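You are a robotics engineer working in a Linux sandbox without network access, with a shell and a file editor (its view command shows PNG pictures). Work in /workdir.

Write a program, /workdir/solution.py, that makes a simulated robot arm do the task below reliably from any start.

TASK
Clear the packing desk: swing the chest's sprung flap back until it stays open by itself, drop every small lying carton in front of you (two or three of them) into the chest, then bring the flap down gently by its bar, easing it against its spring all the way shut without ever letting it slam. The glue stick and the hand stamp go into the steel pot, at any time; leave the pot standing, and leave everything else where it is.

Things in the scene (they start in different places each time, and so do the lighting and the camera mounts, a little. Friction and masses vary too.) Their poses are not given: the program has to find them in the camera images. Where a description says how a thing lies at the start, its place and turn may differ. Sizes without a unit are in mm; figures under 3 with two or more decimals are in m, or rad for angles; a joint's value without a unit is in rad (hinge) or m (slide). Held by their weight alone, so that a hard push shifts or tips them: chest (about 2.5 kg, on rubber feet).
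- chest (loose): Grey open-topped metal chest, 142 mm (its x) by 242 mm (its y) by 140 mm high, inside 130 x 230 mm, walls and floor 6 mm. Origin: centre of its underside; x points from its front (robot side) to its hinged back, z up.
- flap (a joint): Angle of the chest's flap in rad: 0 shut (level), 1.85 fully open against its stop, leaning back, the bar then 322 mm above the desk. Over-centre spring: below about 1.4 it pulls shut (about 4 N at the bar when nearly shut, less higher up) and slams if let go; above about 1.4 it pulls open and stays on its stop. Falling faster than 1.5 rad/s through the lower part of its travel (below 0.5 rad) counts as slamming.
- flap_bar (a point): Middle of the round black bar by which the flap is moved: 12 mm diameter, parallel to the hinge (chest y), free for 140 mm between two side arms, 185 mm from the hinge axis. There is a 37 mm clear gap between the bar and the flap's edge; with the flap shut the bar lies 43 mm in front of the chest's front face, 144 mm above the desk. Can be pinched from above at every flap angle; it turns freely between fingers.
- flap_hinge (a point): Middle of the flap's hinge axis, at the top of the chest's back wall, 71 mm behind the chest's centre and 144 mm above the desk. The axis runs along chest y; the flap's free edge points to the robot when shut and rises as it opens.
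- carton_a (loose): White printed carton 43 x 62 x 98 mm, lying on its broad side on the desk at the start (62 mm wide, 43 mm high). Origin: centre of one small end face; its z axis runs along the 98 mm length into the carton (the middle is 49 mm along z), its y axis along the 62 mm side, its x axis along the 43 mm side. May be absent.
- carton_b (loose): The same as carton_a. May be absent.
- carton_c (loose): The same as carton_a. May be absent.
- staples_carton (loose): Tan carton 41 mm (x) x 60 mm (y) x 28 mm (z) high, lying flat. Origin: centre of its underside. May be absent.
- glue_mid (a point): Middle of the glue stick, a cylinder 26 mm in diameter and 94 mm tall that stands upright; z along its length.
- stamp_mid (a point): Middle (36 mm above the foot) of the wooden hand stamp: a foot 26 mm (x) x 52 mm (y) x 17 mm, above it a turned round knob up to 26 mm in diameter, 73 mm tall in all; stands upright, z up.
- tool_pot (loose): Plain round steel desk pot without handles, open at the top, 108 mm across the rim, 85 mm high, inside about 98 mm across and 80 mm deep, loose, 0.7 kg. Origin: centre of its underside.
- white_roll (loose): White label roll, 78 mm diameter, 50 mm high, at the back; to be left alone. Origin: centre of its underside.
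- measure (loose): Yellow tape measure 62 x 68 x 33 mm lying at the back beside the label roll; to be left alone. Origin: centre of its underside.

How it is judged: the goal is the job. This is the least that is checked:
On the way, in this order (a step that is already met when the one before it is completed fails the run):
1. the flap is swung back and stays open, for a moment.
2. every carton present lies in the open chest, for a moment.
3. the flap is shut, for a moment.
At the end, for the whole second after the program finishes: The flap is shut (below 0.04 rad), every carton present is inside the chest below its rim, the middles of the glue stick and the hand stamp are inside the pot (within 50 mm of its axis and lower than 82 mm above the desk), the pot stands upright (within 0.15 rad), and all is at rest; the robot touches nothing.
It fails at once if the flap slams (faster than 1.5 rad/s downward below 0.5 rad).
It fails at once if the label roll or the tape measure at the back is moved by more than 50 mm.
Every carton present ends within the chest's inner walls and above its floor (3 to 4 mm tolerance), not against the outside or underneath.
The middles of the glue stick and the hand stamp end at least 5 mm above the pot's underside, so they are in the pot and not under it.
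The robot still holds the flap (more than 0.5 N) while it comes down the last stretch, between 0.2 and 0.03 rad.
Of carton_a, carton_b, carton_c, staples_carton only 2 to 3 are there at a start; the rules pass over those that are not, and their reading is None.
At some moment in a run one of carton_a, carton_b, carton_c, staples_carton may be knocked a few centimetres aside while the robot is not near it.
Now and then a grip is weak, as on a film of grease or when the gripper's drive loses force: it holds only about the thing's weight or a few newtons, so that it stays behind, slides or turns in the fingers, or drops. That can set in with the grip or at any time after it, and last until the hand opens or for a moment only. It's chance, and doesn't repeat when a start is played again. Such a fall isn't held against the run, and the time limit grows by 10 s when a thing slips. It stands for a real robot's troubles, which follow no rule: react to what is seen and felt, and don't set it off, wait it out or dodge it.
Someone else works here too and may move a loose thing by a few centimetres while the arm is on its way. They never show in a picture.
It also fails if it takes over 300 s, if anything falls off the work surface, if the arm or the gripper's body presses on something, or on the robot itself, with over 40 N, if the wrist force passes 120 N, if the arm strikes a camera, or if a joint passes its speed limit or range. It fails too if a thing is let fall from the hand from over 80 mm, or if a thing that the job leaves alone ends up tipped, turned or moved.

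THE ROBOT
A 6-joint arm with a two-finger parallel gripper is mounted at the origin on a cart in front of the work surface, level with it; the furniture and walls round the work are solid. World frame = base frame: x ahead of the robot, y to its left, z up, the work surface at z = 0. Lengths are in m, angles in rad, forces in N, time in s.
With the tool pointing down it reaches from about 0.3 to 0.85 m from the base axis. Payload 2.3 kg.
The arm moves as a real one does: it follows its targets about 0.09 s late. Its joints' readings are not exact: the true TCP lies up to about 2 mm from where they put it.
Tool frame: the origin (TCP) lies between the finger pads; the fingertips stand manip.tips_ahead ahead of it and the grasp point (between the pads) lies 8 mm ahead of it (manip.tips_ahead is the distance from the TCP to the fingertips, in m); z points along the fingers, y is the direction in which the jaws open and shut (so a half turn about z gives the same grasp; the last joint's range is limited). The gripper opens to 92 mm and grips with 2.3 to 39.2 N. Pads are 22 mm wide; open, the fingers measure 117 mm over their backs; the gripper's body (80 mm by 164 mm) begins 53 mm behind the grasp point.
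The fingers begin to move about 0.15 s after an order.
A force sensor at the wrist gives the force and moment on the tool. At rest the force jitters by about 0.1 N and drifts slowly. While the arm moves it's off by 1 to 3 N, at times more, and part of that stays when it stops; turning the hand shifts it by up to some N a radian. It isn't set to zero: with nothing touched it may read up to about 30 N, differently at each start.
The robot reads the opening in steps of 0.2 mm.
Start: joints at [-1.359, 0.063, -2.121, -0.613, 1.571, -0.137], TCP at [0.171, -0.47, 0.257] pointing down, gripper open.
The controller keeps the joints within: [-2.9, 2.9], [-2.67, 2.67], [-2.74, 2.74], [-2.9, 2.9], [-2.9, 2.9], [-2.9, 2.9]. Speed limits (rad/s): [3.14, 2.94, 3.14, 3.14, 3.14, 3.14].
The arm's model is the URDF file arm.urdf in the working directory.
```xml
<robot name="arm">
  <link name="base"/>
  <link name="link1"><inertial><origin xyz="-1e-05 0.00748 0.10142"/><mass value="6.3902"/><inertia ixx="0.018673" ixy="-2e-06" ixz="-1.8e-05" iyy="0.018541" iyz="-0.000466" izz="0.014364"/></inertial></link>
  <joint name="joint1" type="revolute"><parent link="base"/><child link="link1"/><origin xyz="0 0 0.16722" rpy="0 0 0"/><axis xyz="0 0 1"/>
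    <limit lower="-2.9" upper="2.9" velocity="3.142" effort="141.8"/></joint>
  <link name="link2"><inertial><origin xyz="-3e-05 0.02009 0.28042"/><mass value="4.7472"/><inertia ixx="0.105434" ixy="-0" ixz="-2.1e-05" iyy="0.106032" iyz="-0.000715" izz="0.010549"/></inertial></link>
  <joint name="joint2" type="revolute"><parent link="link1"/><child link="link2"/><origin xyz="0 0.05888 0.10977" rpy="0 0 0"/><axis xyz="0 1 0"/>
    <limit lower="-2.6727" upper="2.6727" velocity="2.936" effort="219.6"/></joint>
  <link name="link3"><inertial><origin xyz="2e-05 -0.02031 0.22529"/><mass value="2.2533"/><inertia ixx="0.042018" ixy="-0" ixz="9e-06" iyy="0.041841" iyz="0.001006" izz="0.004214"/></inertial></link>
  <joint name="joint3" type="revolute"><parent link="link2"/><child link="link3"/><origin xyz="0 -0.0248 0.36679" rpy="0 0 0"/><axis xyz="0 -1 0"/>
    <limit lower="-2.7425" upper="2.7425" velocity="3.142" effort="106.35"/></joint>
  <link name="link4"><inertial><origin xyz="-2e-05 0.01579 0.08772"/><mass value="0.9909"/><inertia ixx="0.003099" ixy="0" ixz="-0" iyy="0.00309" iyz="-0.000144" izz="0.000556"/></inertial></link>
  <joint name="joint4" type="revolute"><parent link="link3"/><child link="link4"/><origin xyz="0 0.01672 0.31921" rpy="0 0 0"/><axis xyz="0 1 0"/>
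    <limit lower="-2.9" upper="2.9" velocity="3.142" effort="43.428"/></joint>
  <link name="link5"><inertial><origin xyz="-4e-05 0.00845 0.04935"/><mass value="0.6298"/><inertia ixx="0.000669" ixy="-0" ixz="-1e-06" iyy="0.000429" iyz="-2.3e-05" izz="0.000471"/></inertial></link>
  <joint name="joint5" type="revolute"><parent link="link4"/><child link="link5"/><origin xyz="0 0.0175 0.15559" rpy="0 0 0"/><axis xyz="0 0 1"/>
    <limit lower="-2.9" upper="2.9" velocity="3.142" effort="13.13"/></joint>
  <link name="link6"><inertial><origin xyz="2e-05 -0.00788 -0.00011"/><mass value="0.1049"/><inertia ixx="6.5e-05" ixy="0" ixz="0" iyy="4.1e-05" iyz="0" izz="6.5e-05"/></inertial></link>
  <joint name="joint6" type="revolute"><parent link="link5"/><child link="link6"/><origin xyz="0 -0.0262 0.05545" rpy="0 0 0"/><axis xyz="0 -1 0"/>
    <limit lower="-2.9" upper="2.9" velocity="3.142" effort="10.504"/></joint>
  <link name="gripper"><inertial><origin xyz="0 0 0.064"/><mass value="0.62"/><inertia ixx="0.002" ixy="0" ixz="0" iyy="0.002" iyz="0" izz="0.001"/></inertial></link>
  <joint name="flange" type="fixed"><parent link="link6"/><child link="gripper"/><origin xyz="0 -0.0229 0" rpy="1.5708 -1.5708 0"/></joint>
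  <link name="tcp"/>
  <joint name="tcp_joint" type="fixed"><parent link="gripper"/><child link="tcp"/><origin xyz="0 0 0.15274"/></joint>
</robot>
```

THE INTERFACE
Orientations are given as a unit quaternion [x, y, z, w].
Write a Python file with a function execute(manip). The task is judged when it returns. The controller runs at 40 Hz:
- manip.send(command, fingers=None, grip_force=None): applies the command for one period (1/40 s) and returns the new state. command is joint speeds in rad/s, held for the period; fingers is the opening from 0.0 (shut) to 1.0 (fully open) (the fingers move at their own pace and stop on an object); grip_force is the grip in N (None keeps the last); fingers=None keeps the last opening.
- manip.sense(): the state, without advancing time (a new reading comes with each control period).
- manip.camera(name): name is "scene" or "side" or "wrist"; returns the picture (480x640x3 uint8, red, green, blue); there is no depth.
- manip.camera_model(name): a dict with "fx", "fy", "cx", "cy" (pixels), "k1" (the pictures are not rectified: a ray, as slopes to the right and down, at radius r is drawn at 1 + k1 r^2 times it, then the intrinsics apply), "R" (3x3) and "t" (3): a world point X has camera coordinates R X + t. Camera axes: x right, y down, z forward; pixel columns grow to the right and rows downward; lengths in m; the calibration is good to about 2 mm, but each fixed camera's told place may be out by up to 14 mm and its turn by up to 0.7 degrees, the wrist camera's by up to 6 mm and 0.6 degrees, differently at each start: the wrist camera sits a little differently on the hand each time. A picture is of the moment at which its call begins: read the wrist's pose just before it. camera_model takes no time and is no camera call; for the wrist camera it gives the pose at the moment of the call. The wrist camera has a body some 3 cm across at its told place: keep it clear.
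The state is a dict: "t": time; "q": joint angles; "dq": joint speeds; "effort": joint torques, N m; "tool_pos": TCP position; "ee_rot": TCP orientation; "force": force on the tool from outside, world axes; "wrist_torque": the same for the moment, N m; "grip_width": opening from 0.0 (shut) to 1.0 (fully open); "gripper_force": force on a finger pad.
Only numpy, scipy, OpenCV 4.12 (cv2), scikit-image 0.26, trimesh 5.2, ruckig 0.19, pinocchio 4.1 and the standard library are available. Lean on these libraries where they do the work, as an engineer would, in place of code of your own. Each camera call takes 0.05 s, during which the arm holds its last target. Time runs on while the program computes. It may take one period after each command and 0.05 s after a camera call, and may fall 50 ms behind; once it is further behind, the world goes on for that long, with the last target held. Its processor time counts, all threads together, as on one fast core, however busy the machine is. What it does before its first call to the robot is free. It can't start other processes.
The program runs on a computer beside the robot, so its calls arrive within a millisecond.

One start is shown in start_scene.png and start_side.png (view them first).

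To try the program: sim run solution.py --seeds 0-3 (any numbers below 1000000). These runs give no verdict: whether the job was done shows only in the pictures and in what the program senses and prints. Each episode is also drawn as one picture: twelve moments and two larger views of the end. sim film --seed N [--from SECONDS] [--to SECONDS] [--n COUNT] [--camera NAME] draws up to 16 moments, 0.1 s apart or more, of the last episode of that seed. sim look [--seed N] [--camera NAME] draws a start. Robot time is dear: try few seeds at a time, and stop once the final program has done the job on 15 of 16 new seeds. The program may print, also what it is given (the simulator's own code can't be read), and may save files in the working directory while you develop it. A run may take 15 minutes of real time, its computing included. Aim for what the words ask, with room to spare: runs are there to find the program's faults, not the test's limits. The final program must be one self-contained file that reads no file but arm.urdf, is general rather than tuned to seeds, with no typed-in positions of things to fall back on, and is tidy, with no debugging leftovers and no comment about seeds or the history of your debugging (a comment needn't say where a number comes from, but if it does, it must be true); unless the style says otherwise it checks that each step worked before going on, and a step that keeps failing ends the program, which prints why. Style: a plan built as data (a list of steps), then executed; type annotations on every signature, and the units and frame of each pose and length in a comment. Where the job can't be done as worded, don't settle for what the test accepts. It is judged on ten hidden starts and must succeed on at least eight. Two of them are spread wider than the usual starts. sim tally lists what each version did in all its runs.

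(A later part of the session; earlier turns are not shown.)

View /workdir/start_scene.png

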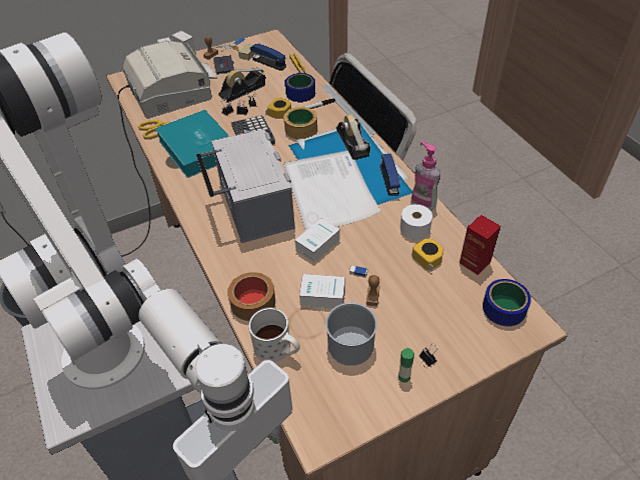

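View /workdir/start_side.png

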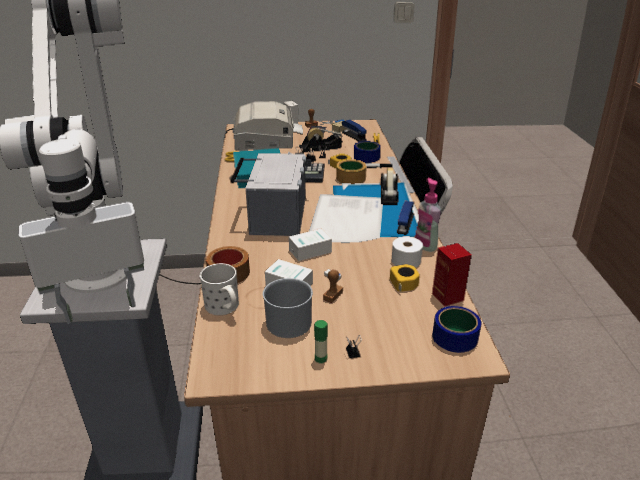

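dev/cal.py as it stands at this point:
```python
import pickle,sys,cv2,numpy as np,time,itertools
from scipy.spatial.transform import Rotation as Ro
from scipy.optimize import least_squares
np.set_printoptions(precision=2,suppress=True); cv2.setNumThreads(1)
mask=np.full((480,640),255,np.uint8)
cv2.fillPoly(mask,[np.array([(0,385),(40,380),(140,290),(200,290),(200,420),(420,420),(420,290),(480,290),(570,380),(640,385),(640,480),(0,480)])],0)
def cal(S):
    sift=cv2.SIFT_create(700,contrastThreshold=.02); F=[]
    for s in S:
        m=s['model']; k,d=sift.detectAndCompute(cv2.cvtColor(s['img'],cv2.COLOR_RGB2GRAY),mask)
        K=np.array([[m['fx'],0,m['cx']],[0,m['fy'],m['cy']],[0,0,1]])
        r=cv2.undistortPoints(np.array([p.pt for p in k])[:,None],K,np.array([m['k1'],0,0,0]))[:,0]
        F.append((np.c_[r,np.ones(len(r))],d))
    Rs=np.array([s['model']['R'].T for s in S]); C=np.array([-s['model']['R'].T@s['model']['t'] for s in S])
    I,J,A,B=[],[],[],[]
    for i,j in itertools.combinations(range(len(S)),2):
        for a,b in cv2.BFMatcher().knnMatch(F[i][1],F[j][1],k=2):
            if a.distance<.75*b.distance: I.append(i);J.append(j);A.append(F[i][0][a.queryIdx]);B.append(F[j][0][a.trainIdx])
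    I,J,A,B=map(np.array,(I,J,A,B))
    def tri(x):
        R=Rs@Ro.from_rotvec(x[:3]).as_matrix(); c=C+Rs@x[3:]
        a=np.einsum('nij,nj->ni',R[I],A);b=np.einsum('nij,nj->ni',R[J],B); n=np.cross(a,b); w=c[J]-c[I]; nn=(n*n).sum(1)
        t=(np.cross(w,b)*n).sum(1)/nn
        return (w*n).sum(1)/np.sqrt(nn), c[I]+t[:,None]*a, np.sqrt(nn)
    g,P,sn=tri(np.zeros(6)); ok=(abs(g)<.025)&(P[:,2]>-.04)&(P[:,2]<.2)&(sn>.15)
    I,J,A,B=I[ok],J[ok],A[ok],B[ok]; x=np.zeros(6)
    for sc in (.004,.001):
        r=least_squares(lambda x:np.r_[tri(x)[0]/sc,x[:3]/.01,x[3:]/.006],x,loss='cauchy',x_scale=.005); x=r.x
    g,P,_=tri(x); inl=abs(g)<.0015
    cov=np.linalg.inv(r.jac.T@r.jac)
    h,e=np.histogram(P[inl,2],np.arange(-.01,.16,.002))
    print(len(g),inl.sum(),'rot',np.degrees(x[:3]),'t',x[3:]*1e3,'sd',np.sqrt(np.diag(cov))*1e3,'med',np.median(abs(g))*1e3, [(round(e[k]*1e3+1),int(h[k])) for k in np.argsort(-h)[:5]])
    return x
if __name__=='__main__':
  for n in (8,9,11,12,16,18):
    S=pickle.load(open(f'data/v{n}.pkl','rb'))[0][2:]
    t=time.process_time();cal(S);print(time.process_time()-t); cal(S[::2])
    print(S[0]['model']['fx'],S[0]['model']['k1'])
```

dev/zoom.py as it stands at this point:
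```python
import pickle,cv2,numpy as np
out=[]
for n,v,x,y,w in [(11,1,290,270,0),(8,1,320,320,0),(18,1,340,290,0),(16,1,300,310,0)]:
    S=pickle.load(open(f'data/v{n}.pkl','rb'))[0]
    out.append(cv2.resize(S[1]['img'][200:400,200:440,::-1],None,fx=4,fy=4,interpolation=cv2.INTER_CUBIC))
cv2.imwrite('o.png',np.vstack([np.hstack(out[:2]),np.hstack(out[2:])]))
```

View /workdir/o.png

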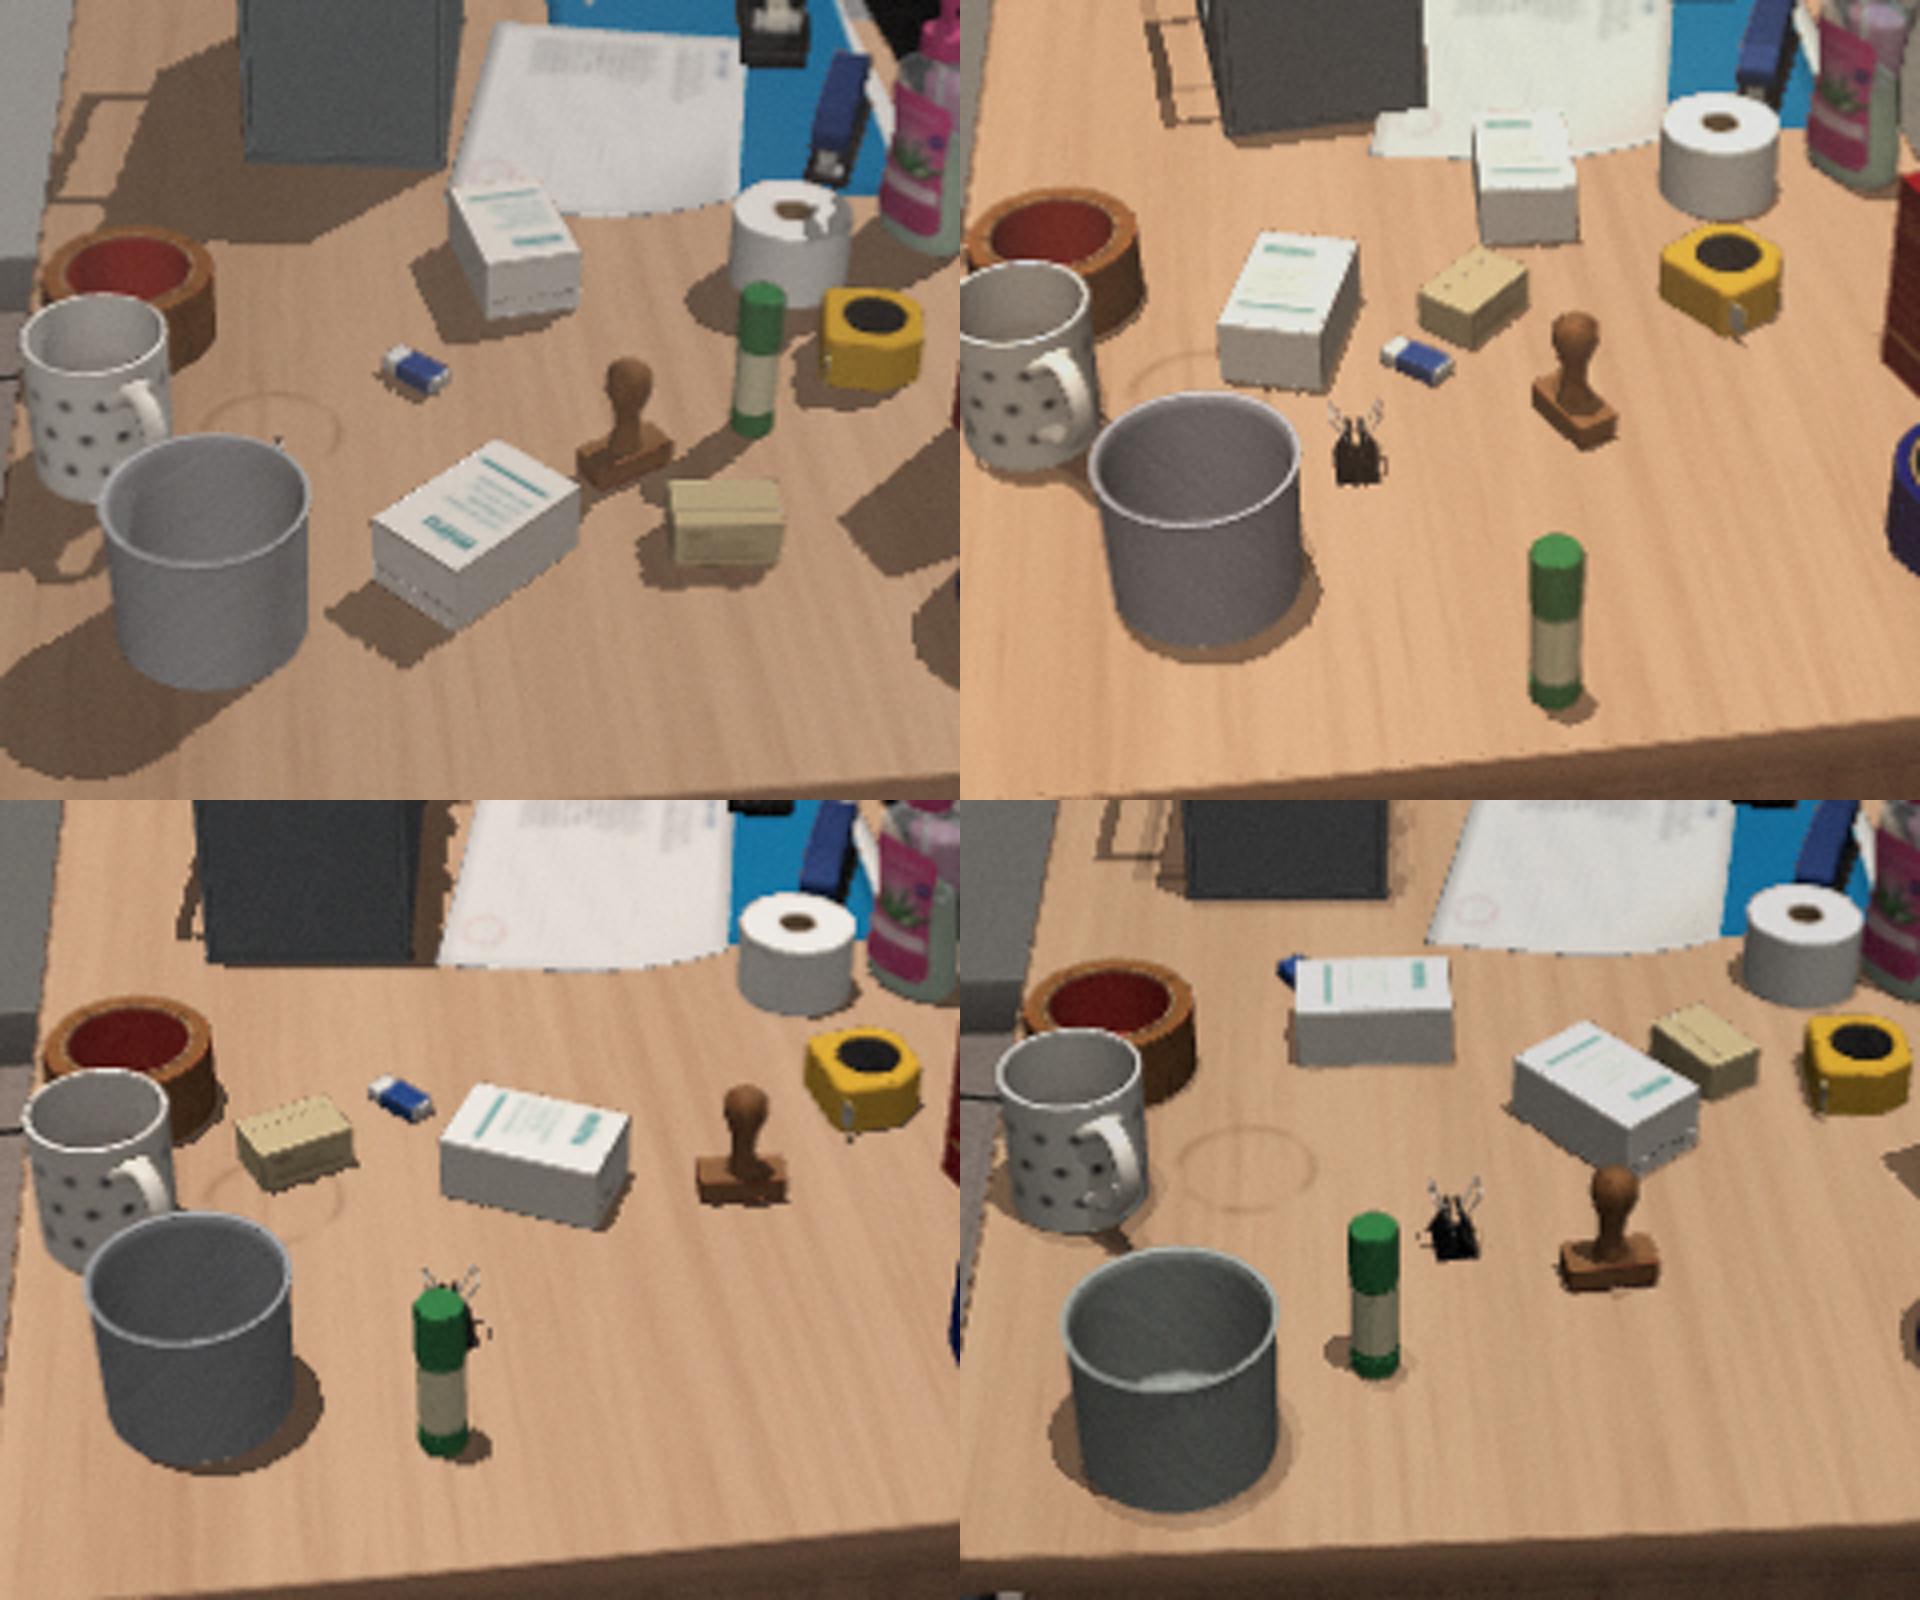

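```bash
cd /workdir; cat > dev/p1.py <<'E'
"""Clear the packing desk: glue stick and stamp into the pot, cartons into the chest, flap shut.

Everything is found with the wrist camera, by fitting the things' known shapes to the edges and
colours of several pictures. The job is a list of steps (see `build_plan`); `execute` runs each
one, checks it, and tries it again or stops with the reason.

Lengths are in m, angles in rad, forces in N and times in s. Positions and rotations are in the
world (base) frame unless a comment names another frame.
"""
from __future__ import annotations

import itertools
from dataclasses import dataclass, field, replace
from functools import lru_cache, partial
from typing import Any, Callable, Iterable, Iterator, Sequence

import cv2
import numpy as np
import pinocchio as pin
import ruckig
import trimesh
from scipy import ndimage
from scipy.optimize import least_squares
from scipy.spatial.transform import Rotation

cv2.setNumThreads(1)
Array = np.ndarray


class Setback(Exception):
    """A step did not go as planned; it may be tried again."""


def turn(axis: str, angle: float | Array) -> Array:
    """Rotation matrix (or a stack of them) about the x, y or z axis; angle in rad."""
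    return Rotation.from_rotvec(np.multiply.outer(angle, np.eye(3)["xyz".index(axis)])).as_matrix()


def wrap(angle: float | Array) -> float | Array:
    """The same angle within -pi..pi rad."""
    return (angle + np.pi) % (2 * np.pi) - np.pi


def lattice(xs: Iterable[float], ys: Iterable[float], zs: Iterable[float]) -> Array:
    """Every combination of the coordinates, as an N x 3 array."""
    return np.stack(np.meshgrid(xs, ys, zs, indexing="ij"), -1).reshape(-1, 3).astype(float)


# ---------------------------------------------------------------------------------------------
# The things' shapes
# ---------------------------------------------------------------------------------------------

# Chest frame: origin at the centre of its underside, x towards the hinge, z up; m and rad.
CHEST_OUTSIDE = np.array([0.142, 0.242, 0.140])
CHEST_INSIDE = np.array([0.130, 0.230])
CHEST_FLOOR = 0.006
HINGE = np.array([0.071, 0.0, 0.144])
BAR_RADIUS = 0.185
BAR_THICKNESS = 0.012
FLAP_OPEN = 1.85
# Pot frame: origin at the centre of its underside, z up; m.
POT_RIM_RADIUS, POT_INNER_RADIUS, POT_HEIGHT, POT_FLOOR = 0.054, 0.049, 0.085, 0.005

COLOURS = ("grey", "tan", "wood", "green", "desk")
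Part = tuple[trimesh.Trimesh, "str | None"]  # a convex piece and its colour, if it has a telling one


def box(size: Sequence[float], centre: Sequence[float] = (0, 0, 0)) -> trimesh.Trimesh:
    """A box; size and centre in m, in its thing's frame."""
    return trimesh.creation.box(size).apply_translation(centre)


def rod(radius: float, start: Sequence[float], end: Sequence[float]) -> trimesh.Trimesh:
    """A cylinder; radius and end points in m, in its thing's frame."""
    return trimesh.creation.cylinder(radius, segment=[start, end], sections=20)


class Shape:
    """Sample points on a thing's edges and faces; m, in the thing's frame."""

    def __init__(self, parts: list[Part], spacing: float, rests: Sequence[Array] = (np.eye(3),),
                 yaw_period: float = 2 * np.pi) -> None:
        self.rests = rests            # its rotation in each way it can lie, the usual one first
        self.yaw_period = yaw_period  # rad after which it looks the same again
        self.hull = trimesh.util.concatenate([mesh for mesh, _ in parts]).convex_hull.vertices
        self.cloud = np.vstack([trimesh.remesh.subdivide_to_size(mesh.vertices, mesh.faces, 0.005)[0]
                                for mesh, _ in parts])
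        edges, skin = [], []
        for mesh, colour in parts:
            for ends, normals, bend in zip(mesh.vertices[mesh.face_adjacency_edges],
                                           mesh.face_normals[mesh.face_adjacency],
                                           mesh.face_adjacency_angles):
                if bend > 0.01:
                    along = ends[1] - ends[0]
                    length = np.linalg.norm(along)
                    count = int(np.ceil(length / spacing))
                    edges += [np.r_[ends[0] + along * (i + 0.5) / count, along / length,
                                    normals.ravel(), bend > 1.0, length / count] for i in range(count)]
            if colour is not None:
                points, faces = trimesh.sample.sample_surface(mesh, 60 // len(parts), seed=0)
                points = mesh.centroid + 0.9 * (points - mesh.centroid)
                skin += [np.r_[p, n, COLOURS.index(colour)] for p, n in zip(points, mesh.face_normals[faces])]
        edges, skin = np.array(edges), np.array(skin)
        self.edge_at, self.edge_along = edges[:, 0:3], edges[:, 3:6]
        self.edge_normals = edges[:, 6:9], edges[:, 9:12]
        self.edge_sharp, self.edge_length = edges[:, 12] > 0, edges[:, 13]
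        self.skin_at, self.skin_normal, self.skin_colour = skin[:, 0:3], skin[:, 3:6], skin[:, 6].astype(int)

    def depth_below(self, rotation: Array) -> float:
        """How far its lowest point lies below its origin when turned like this, in m."""
        return float(-(self.hull @ rotation[2]).min())


def bar_at(angle: float) -> Array:
    """Middle of the bar at a flap angle in rad; m, chest frame."""
    return HINGE + BAR_RADIUS * np.array([-np.cos(angle), 0.0, np.sin(angle)])


def chest_shape(angle: float) -> Shape:
    """The chest with its flap at an angle in rad."""
    flap = [(box((0.142, 0.242, 0.006), (-0.071, 0, 0)), "grey"),
            (rod(BAR_THICKNESS / 2, (-BAR_RADIUS, -0.078, 0), (-BAR_RADIUS, 0.078, 0)), None)]
    flap += [(box((0.04, 0.008, 0.002), (-0.16, y, 0.003)), None) for y in (-0.074, 0.074)]
    hinge = np.eye(4)
    hinge[:3, :3], hinge[:3, 3] = turn("y", angle), HINGE
    parts = [(mesh.apply_transform(hinge), colour) for mesh, colour in flap]
    parts.append((box(CHEST_OUTSIDE, (0, 0, CHEST_OUTSIDE[2] / 2)), "grey"))
    if angle > 0:
        parts.append((box((*CHEST_INSIDE, 1e-4), (0, 0, CHEST_OUTSIDE[2])), None))
    return Shape(parts, 0.02)


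# The small things have their origin at their middle; sizes in m.
BOX_RESTS = (np.eye(3), turn("x", np.pi / 2), turn("y", np.pi / 2))
CARTON_SIZE = {"carton": np.array([0.098, 0.062, 0.043]), "staples": np.array([0.060, 0.041, 0.028])}
SHAPES = {
    "carton": Shape([(box(CARTON_SIZE["carton"]), "grey")], 0.010, BOX_RESTS, np.pi),
    "staples": Shape([(box(CARTON_SIZE["staples"]), "tan")], 0.007, BOX_RESTS, np.pi),
    "glue": Shape([(rod(0.013, (0, 0, 0.012), (0, 0, 0.047)), "green"),
                   (rod(0.012, (0, 0, -0.047), (0, 0, -0.034)), "green"),
                   (box((0.002, 0.002, 0.002)), None)], 0.008, BOX_RESTS[:2]),
    "stamp": Shape([(box((0.026, 0.052, 0.017), (0, 0, -0.028)), "wood"),
                    (trimesh.creation.icosphere(2, 0.013).apply_translation((0, 0, 0.0235)), "wood")],
                   0.007, (np.eye(3), turn("y", np.pi / 2), turn("x", np.pi / 2 + 0.23))),
    "pot": Shape([(rod(0.052, (0, 0, 0), (0, 0, POT_HEIGHT - 0.002)), "grey"),
                  (rod(POT_RIM_RADIUS, (0, 0, POT_HEIGHT - 0.002), (0, 0, POT_HEIGHT - 0.001)), None)], 0.012),
    "shut chest": chest_shape(0.0),
    "open chest": chest_shape(FLAP_OPEN),
}


@dataclass
class Thing:
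    """Where a thing is: its origin (m) and its rotation, and how well the pictures agree (0 to 1)."""
    kind: str
    at: Array
    rotation: Array
    score: float = 0.0

    @property
    def shape(self) -> Shape:
        return SHAPES[self.kind]

    @property
    def yaw(self) -> float:
        """Heading of its x axis, in rad."""
        return float(np.arctan2(self.rotation[1, 0], self.rotation[0, 0]))

    def to_world(self, points: Array) -> Array:
        """Points in its own frame, given in the world frame; m."""
        return np.asarray(points) @ self.rotation.T + self.at


# ---------------------------------------------------------------------------------------------
# Pictures
# ---------------------------------------------------------------------------------------------

# Outline of the open hand in the wrist picture, in pixels, with room for the mount's play.
HAND_OUTLINE = np.array([(0, 385), (40, 380), (138, 288), (205, 288), (205, 418), (412, 418), (412, 288),
                         (482, 288), (572, 380), (640, 385), (640, 480), (0, 480)], np.int32)


def log_colour(image: Array, blur: float) -> Array:
    """Log brightness, log red/green and log green/blue; shadows hardly show in the last two."""
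    logs = np.log(cv2.GaussianBlur(image.astype(np.float32), (0, 0), blur) + 8.0)
    return cv2.transform(logs, np.array([[1 / 3, 1 / 3, 1 / 3], [1, -1, 0], [0, 1, -1]]))


def ramp(value: Array, zero: float, one: float) -> Array:
    """0 at `zero`, 1 at `one`, level beyond them."""
    return np.clip((value - zero) / (one - zero), 0.0, 1.0)


class View:
    """A rectified wrist picture and the camera's pose: `eye` in m, `axes` from camera to world."""

    def __init__(self, image: Array, model: dict[str, Any]) -> None:
        self.lens = np.array([[model["fx"], 0, model["cx"]], [0, model["fy"], model["cy"]], [0, 0, 1]])
        self.axes = np.array(model["R"]).T
        self.eye = -self.axes @ np.array(model["t"])
        maps = cv2.initUndistortRectifyMap(self.lens, np.array([model["k1"], 0, 0, 0]), None, self.lens,
                                           image.shape[1::-1], cv2.CV_32FC1)
        self.image = cv2.remap(image, *maps, cv2.INTER_LINEAR, borderMode=cv2.BORDER_REPLICATE)
        self.clear = cv2.remap(cv2.fillPoly(np.ones(image.shape[:2], np.uint8), [HAND_OUTLINE], 0),
                               *maps, cv2.INTER_NEAREST)
        self.colours = np.zeros(0)
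        self._edge_fields: dict[int, Array] = {}

    def remount(self, error: Array) -> None:
        """Correct the pose by the mount's error: rotation vector (rad), shift (m), camera frame."""
        self.eye = self.eye + self.axes @ error[3:]
        self.axes = self.axes @ Rotation.from_rotvec(error[:3]).as_matrix()

    def project(self, points: Array) -> Array:
        """Pixel (column, row) of world points in m."""
        rays = ((points - self.eye) @ self.axes @ self.lens.T).astype(np.float32)
        return rays[..., :2] / np.maximum(rays[..., 2:], 1e-3)

    def sample(self, layers: Array, points: Array) -> Array:
        """The layers' values where an A x B grid of world points (m) shows; 0 outside the picture."""
        return cv2.remap(layers, self.project(points), None, cv2.INTER_LINEAR)

    def outline(self, points: Array, grow: int) -> Array:
        """Mask of the convex outline of world points in m, grown by some pixels."""
        corners = cv2.convexHull(np.clip(self.project(points), -5000, 5000).astype(np.int32))
        mask = cv2.fillConvexPoly(np.zeros_like(self.clear), corners, 1)
        return cv2.dilate(mask, np.ones((2 * grow + 1, 2 * grow + 1), np.uint8)) > 0

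    def classify(self, desk_colour: Array) -> None:
        """Rate each pixel from 0 to 1 for each of COLOURS, by how it differs from the desk."""
        light, red, yellow = cv2.split(log_colour(self.image, 1.0) - desk_colour.astype(np.float32))
        self.colours = np.stack([
            ramp(red, -0.03, -0.08) * ramp(yellow, -0.05, -0.11) * ramp(yellow, -0.45, -0.35),
            ramp(red, -0.035, -0.07) * ramp(red, -0.28, -0.2) * ramp(yellow, -0.09, -0.04) * ramp(yellow, 0.25, 0.15),
            ramp(red, 0.03, 0.07) * ramp(red, 0.4, 0.3) * ramp(yellow, 0.03, 0.07),
            ramp(red, -0.28, -0.4) * ramp(yellow, -0.05, 0.03),
            ramp(red, -0.07, -0.04) * ramp(red, 0.13, 0.1) * ramp(abs(yellow), 0.09, 0.06) * ramp(light, -1.0, -0.8),
        ]) * self.clear

    def edge_field(self, blur: int) -> Array:
        """Per pixel: the edge's doubled-angle direction, spread over `blur` pixels, and `clear`."""
        if 0 not in self._edge_fields:
            layers = log_colour(self.image, 0.8) * np.float32([1000, 2500, 2500])
            dx, dy = cv2.Sobel(layers, cv2.CV_32F, 1, 0), cv2.Sobel(layers, cv2.CV_32F, 0, 1)
            ridge = cv2.Canny(dx.astype(np.int16), dy.astype(np.int16), 60, 60, L2gradient=True) > 0
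            dx, dy = dx[ridge], dy[ridge]
            xx, yy, xy = (dx * dx).sum(1), (dy * dy).sum(1), (dx * dy).sum(1)
            lines = np.zeros((*ridge.shape, 2), np.float32)
            lines[ridge] = np.c_[yy - xx, -2 * xy] / (xx + yy + 200.0 ** 2)[:, None]
            self._edge_fields[0] = lines * self.clear[..., None]
        if blur not in self._edge_fields:
            x, y = cv2.split(cv2.GaussianBlur(self._edge_fields[0], (0, 0), blur) * (2.7 * blur))
            scale = self.clear / np.maximum(cv2.magnitude(x, y), 1.0)
            self._edge_fields[blur] = cv2.merge([x * scale, y * scale, self.clear.astype(np.float32)])
        return self._edge_fields[blur]


def mount_error(views: list[View]) -> Array:
    """The wrist camera's mounting error (see View.remount): the one that makes matched rays meet."""
    sift = cv2.SIFT_create(700, contrastThreshold=0.02)
    rays, looks = [], []
    for view in views:
        points, descriptors = sift.detectAndCompute(cv2.cvtColor(view.image, cv2.COLOR_RGB2GRAY), view.clear)
        rays.append(np.array([(*point.pt, 1.0) for point in points]) @ np.linalg.inv(view.lens).T)
        looks.append(descriptors)
    pairs = np.array([(i, j, *rays[i][best.queryIdx], *rays[j][best.trainIdx])
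                      for i, j in itertools.combinations(range(len(views)), 2)
                      for best, second in cv2.BFMatcher().knnMatch(looks[i], looks[j], k=2)
                      if best.distance < 0.75 * second.distance])
    axes, eyes = np.array([view.axes for view in views]), np.array([view.eye for view in views])

    def crossings(error: Array) -> tuple[Array, Array, Array]:
        """For each pair of rays: the gap between them (m), its height (m) and their spread."""
        turned, moved = axes @ Rotation.from_rotvec(error[:3]).as_matrix(), eyes + axes @ error[3:]
        i, j = pairs[:, 0].astype(int), pairs[:, 1].astype(int)
        a, b = np.einsum("nij,nj->ni", turned[i], pairs[:, 2:5]), np.einsum("nij,nj->ni", turned[j], pairs[:, 5:])
        normal, base = np.cross(a, b), moved[j] - moved[i]
        spread = np.linalg.norm(normal, axis=1) + 1e-9
        reach = (np.cross(base, b) * normal).sum(1) / spread ** 2
        return (base * normal).sum(1) / spread, moved[i, 2] + reach * a[:, 2], spread

    def misfit(error: Array, tolerance: float) -> Array:
        return np.r_[crossings(error)[0] / tolerance, error[:3] / 0.01, error[3:] / 0.006]

    error = np.zeros(6)
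    gap, height, spread = crossings(error)
    pairs = pairs[(abs(gap) < 0.025) & (height > -0.04) & (height < 0.2) & (spread > 0.15)]
    for tolerance in (0.004, 0.001):  # m
        error = least_squares(misfit, error, loss="cauchy", x_scale=0.005, args=(tolerance,)).x
    if (abs(crossings(error)[0]) < 0.0015).sum() < 40:
        raise Setback("too few features match to calibrate the wrist camera")
    return error


def desk_colour(views: list[View]) -> Array:
    """The bare desk's `log_colour`: the median over the warm-coloured pixels, nearly all of them desk."""
    pixels = np.vstack([log_colour(view.image[::4, ::4], 0.5)[view.clear[::4, ::4] > 0] for view in views])
    return np.median(pixels[(pixels[:, 1] > 0.08) & (pixels[:, 2] > 0.12)], axis=0)


# ---------------------------------------------------------------------------------------------
# Finding things
# ---------------------------------------------------------------------------------------------

def match(shape: Shape, views: list[View], places: Array, rotations: Array, tolerance: float) -> Array:
    """Agreement (0 to 1) of the pictures with a shape, for N places (m) by K rotations.

    It is the share of the shape's outline that lies within about `tolerance` (m) of a like-turned
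    edge, times the share of its faces that has the right colour.
    """
    sums = np.zeros((4, len(places), len(rotations)), np.float32)
    tiles = np.unique(np.floor((places - places.min(0)) / 0.08), axis=0, return_inverse=True)[1].ravel()
    for tile in range(tiles.max() + 1):
        rows = np.flatnonzero(tiles == tile)
        middle = places[rows].mean(0)
        for view in views:
            if (abs(view.project(middle) - view.lens[:2, 2]) > (520, 440)).any():
                continue
            eyes = (view.eye - middle) @ rotations  # in the thing's frame, one per rotation
            first, second = (eyes @ normal.T > (shape.edge_at * normal).sum(1) for normal in shape.edge_normals)
            k, e = np.nonzero(np.where(shape.edge_sharp, first | second, first ^ second))
            sight = eyes[k] - shape.edge_at[e]
            sight /= np.linalg.norm(sight, axis=1, keepdims=True)
            along = np.where(shape.edge_sharp[e, None], shape.edge_along[e],
                             np.cross(sight, (shape.edge_normals[0][e] + shape.edge_normals[1][e]) / 2))
            offsets = np.einsum("nij,nj->ni", rotations[k], shape.edge_at[e])
            step = (view.project(middle + offsets + 0.002 * np.einsum("nij,nj->ni", rotations[k], along))
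                    - view.project(middle + offsets))
            heading = 2 * np.arctan2(step[:, 1], step[:, 0])
            weights = np.zeros((len(k), len(rotations)), np.float32)
            weights[np.arange(len(k)), k] = shape.edge_length[e] * np.linalg.norm(np.cross(sight, along), axis=1)
            weights /= weights.sum(0)
            pixels = tolerance * view.lens[0, 0] / np.linalg.norm(view.eye - middle)
            seen = view.sample(view.edge_field(2 ** int(np.clip(np.round(np.log2(pixels)), 0, 3))),
                               places[rows, None] + offsets)
            sums[0, rows] += (seen[..., 0] * np.cos(heading) + seen[..., 1] * np.sin(heading)) @ weights
            sums[1, rows] += seen[..., 2] @ weights

            facing = eyes @ shape.skin_normal.T - (shape.skin_at * shape.skin_normal).sum(1)
            k, s = np.nonzero(facing > 0)
            weights = np.zeros((len(k), len(rotations)), np.float32)
            weights[np.arange(len(k)), k] = facing[k, s]
            weights /= weights.sum(0) + 1e-9
            points = places[rows, None] + np.einsum("nij,nj->ni", rotations[k], shape.skin_at[s])
            sums[2, rows] += view.sample(view.colours[shape.skin_colour[0]], points) @ weights
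            sums[3, rows] += view.sample(view.clear, points) @ weights
    unseen = 0.1 * len(views) ** 0.5  # keeps a barely seen place from scoring well
    return np.maximum(sums[0], 0) / (sums[1] + unseen) * sums[2] / np.maximum(sums[3], unseen)


def refine(thing: Thing, views: list[View]) -> Thing:
    """Slide and turn a thing on its support until it fits the pictures best."""
    size = np.abs(thing.shape.hull).max()
    for step in (0.003, 0.0015, 0.0007):  # m
        places = thing.at + step * lattice(range(-2, 3), range(-2, 3), [0])
        rotations = turn("z", np.arange(-2, 3) * step / size) @ thing.rotation
        scores = match(thing.shape, views, places, rotations, max(step, 0.001))
        i, k = np.unravel_index(scores.argmax(), scores.shape)
        thing = Thing(thing.kind, places[i], rotations[k])
    score = match(thing.shape, views, thing.at[None], thing.rotation[None], 0.002)
    return replace(thing, score=float(score[0, 0]))


def search(kind: str, views: list[View], spots: Array, rest: Array, yaws: Array,
           support: float = 0.0, count: int = 1) -> list[Thing]:
    """The best fits of a thing over the spots (N x 2, m), turned from `rest` by the yaws (rad).

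    `support` is the height it lies on, in m.
    """
    shape = SHAPES[kind]
    if len(spots) == 0:
        return []
    places = np.c_[spots, np.full(len(spots), support + shape.depth_below(rest))]
    rotations = turn("z", yaws) @ rest
    scores = match(shape, views, places, rotations, 0.004)
    found = []
    while len(found) < count and scores.max() > 0.1:
        i, k = np.unravel_index(scores.argmax(), scores.shape)
        found.append(refine(Thing(kind, places[i], rotations[k]), views))
        scores[np.linalg.norm(places - places[i], axis=1) < 0.025] = 0
    return sorted(found, key=lambda thing: -thing.score)


def all_yaws(kind: str, rest: Array) -> Array:
    """Turns (rad) that cover every heading of a thing lying in this way."""
    if kind in ("pot", "glue") and rest[2, 2] > 0.9:
        return np.zeros(1)
    return np.arange(0, SHAPES[kind].yaw_period - 0.01, np.pi / 15)


# The part of the desk that is searched, which is what the hand can reach: x and y limits in m.
REACH = np.array([[0.27, 0.88], [-0.48, 0.56]])


def coloured_spots(views: list[View], colour: int, height: float, spacing: float) -> Array:
    """The spots (N x 2, m) at this height that show the colour in most of the pictures."""
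    xs, ys = (np.arange(*limits, spacing) for limits in REACH)
    points = lattice(xs, ys, [height]).reshape(len(xs), len(ys), 3)
    votes = sum(view.sample(view.colours[colour], points) for view in views)
    voters = sum(view.sample(view.clear, points).astype(np.float32) for view in views)
    return points[votes > np.maximum(0.55 * voters, 0.8)][:, :2]
E
cat > dev/t1.py <<'E'
import sys,pickle,time; sys.path.insert(0,'dev')
from p1 import *
np.set_printoptions(precision=4,suppress=True)
def draw(v,things):
    im=v.image[...,::-1].copy()
    for t in things:
        s=t.shape; eye=(v.eye-t.at)@t.rotation
        a,b=(n@eye>(s.edge_at*n).sum(1) for n in s.edge_normals)
        for p in v.project(t.to_world(s.edge_at[np.where(s.edge_sharp,a|b,a^b)])):
            if abs(p).max()<2000: cv2.circle(im,(int(round(p[0])),int(round(p[1]))),1,(0,0,255),-1)
    return im
def load(n):
    S=pickle.load(open(f'data/v{n}.pkl','rb'))[0][2:]
    V=[View(s['img'],s['model']) for s in S]; e=mount_error(V); d=desk_colour(V)
    for v in V: v.remount(e); v.classify(d)
    return V,d
if __name__=='__main__':
  for n in map(int,sys.argv[1:]):
    t0=time.process_time(); V,d=load(n); print(n,d,time.process_time()-t0); 
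    T=[]
    for kind in ['shut chest','pot','glue','stamp','carton','staples']:
        sh=SHAPES[kind]
        for rest in sh.rests:
            t0=time.process_time()
            top=sh.depth_below(rest)+(sh.hull@rest[2]).max()
            sp=coloured_spots(V,sh.skin_colour[0],top-.005,.005 if kind!='shut chest' else .008)
            f=search(kind,V,sp,rest,all_yaws(kind,rest) if kind!='shut chest' else np.arange(-.8,.81,.08),count=4 if kind=='carton' else 2)
            print(kind,len(sp),'%.2fs'%(time.process_time()-t0),[(t.at.round(3).tolist(),round(t.yaw,2),round(t.score,2)) for t in f])
            if rest is sh.rests[0]: T+=[t for t in f if t.score>.4]
    ims=[draw(v,T) for v in V]
    cv2.imwrite(f'o{n}.png',np.vstack([np.hstack(ims[i:i+3]) for i in (0,3,6)]))
E
OMP_NUM_THREADS=1 python3 dev/t1.py 8 16 18
```

```text
8 [5.049  0.14   0.1857] 1.0698165450000001
shut chest 3719 10.66s [([0.502, 0.272, 0.0], 0.09, 0.66), ([0.499, 0.302, 0.0], 0.09, 0.35)]
pot 9198 0.90s [([0.419, -0.298, 0.0], -0.05, 0.86), ([0.568, 0.526, 0.0], -0.02, 0.27)]
glue 212 0.08s [([0.589, -0.399, 0.047], -0.16, 0.36), ([0.83, -0.315, 0.047], 0.11, 0.16)]
glue 270 0.37s [([0.694, 0.497, 0.013], 1.27, 0.22), ([0.715, 0.497, 0.013], 1.24, 0.19)]
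stamp 278 0.48s [([0.631, -0.191, 0.037], 0.44, 0.73), ([0.73, 0.465, 0.037], 1.62, 0.18)]
stamp 404 0.63s [([0.695, 0.49, 0.013], 0.43, 0.15), ([0.656, 0.489, 0.013], -0.17, 0.11)]
stamp 350 0.59s [([0.674, 0.491, 0.021], 0.46, 0.17), ([0.634, -0.207, 0.021], 0.36, 0.15)]
carton 8697 6.35s [([0.476, -0.091, 0.022], 1.26, 0.87), ([0.634, 0.039, 0.022], 1.51, 0.79), ([0.635, 0.059, 0.022], 1.51, 0.51), ([0.572, 0.515, 0.022], -0.14, 0.47)]
carton 8844 6.56s [([0.58, 0.562, 0.031], -0.15, 0.41), ([0.569, 0.532, 0.031], -0.14, 0.34), ([0.485, -0.093, 0.031], 1.27, 0.33), ([0.468, 0.554, 0.031], 1.69, 0.31)]
carton 9393 6.64s [([0.468, 0.561, 0.049], 0.08, 0.46), ([0.467, -0.116, 0.049], 1.3, 0.37), ([0.811, 0.322, 0.049], 2.98, 0.31), ([0.557, 0.507, 0.049], 1.34, 0.29)]
staples 142 0.16s [([0.587, -0.083, 0.014], 0.81, 0.64), ([0.578, 0.518, 0.014], 3.01, 0.13)]
staples 129 0.16s [([0.591, -0.088, 0.021], 0.81, 0.49), ([0.573, 0.498, 0.021], 2.98, 0.16)]
staples 113 0.13s [([0.594, -0.087, 0.03], 2.35, 0.29)]
16 [4.976  0.1388 0.1586] 1.1185538100000016
shut chest 3719 9.60s [([0.448, 0.292, 0.0], -0.04, 0.66), ([0.45, 0.321, 0.0], -0.04, 0.33)]
pot 9469 0.95s [([0.389, -0.365, 0.0], 0.07, 0.8), ([0.58, 0.545, 0.0], -0.01, 0.27)]
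glue 174 0.08s [([0.49, -0.311, 0.047], -0.11, 0.18), ([0.83, -0.313, 0.047], -0.08, 0.11)]
glue 167 0.28s [([0.822, -0.33, 0.013], 2.47, 0.14), ([0.842, -0.32, 0.013], -1.08, 0.11)]
stamp 216 0.46s [([0.622, -0.246, 0.037], -1.44, 0.68), ([0.371, -0.015, 0.037], -3.0, 0.13)]
stamp 290 0.56s [([0.629, -0.245, 0.013], -3.02, 0.11), ([0.615, -0.258, 0.013], -1.95, 0.08)]
stamp 254 0.51s [([0.643, -0.249, 0.021], 1.55, 0.14), ([0.616, -0.228, 0.021], -2.53, 0.09)]
carton 8858 6.26s [([0.635, -0.109, 0.022], 2.24, 0.91), ([0.499, -0.005, 0.022], -0.01, 0.87), ([0.571, 0.515, 0.022], -0.14, 0.42), ([0.574, 0.545, 0.022], -0.12, 0.35)]
carton 8994 6.52s [([0.58, 0.561, 0.031], -0.14, 0.42), ([0.469, 0.558, 0.031], 1.64, 0.38), ([0.627, -0.116, 0.031], 2.24, 0.35), ([0.574, 0.525, 0.031], -0.14, 0.31)]
carton 9636 6.67s [([0.469, 0.556, 0.049], 0.08, 0.4), ([0.811, 0.322, 0.049], 2.96, 0.32), ([0.526, -0.005, 0.049], 0.04, 0.29), ([0.564, 0.542, 0.049], 1.47, 0.29)]
staples 173 0.19s [([0.705, -0.051, 0.014], 2.09, 0.78)]
staples 165 0.19s [([0.706, -0.05, 0.021], 2.12, 0.5), ([0.581, 0.498, 0.021], 2.99, 0.11)]
staples 144 0.20s [([0.704, -0.062, 0.03], 0.55, 0.27), ([0.695, -0.047, 0.03], 0.54, 0.18)]
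18 [4.9555 0.1486 0.1772] 0.8877551799999992
shut chest 3720 9.68s [([0.465, 0.244, 0.0], -0.12, 0.65), ([0.469, 0.273, 0.0], -0.12, 0.34)]
pot 9587 0.94s [([0.374, -0.304, 0.0], -0.05, 0.85), ([0.581, 0.544, 0.0], -0.05, 0.27)]
glue 217 0.08s [([0.501, -0.351, 0.047], 0.22, 0.4), ([0.813, -0.333, 0.047], -0.1, 0.15)]
glue 274 0.35s [([0.749, 0.499, 0.013], -1.19, 0.15), ([0.852, -0.328, 0.013], -1.19, 0.14)]
stamp 262 0.48s [([0.696, -0.164, 0.037], 1.49, 0.71), ([0.376, -0.032, 0.037], -3.0, 0.14)]
stamp 358 0.61s [([0.687, -0.164, 0.013], -0.06, 0.13), ([0.69, 0.464, 0.013], -0.21, 0.09)]
stamp 318 0.54s [([0.693, -0.165, 0.021], 1.51, 0.1)]
carton 8839 6.46s [([0.575, -0.141, 0.022], 2.66, 0.67), ([0.572, 0.515, 0.022], -0.14, 0.45), ([0.464, 0.517, 0.022], 1.68, 0.39), ([0.58, 0.545, 0.022], 0.0, 0.31)]
carton 9145 6.62s [([0.581, 0.561, 0.031], -0.14, 0.43), ([0.469, 0.555, 0.031], 1.64, 0.36), ([0.578, 0.531, 0.031], -0.14, 0.33), ([0.474, 0.517, 0.031], 1.67, 0.31)]
carton 9713 6.63s [([0.474, 0.499, 0.049], 0.08, 0.32), ([0.469, 0.555, 0.049], 0.12, 0.32), ([0.564, 0.542, 0.049], 1.46, 0.31), ([0.558, 0.51, 0.049], 1.44, 0.29)]
staples 155 0.18s [([0.434, -0.102, 0.014], 0.39, 0.69), ([0.579, 0.518, 0.014], 3.01, 0.13)]
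staples 149 0.17s [([0.439, -0.109, 0.021], 0.42, 0.48), ([0.582, 0.498, 0.021], 2.98, 0.13)]
staples 140 0.14s [([0.447, -0.106, 0.03], 1.94, 0.29)]
```

View /workdir/o16.png

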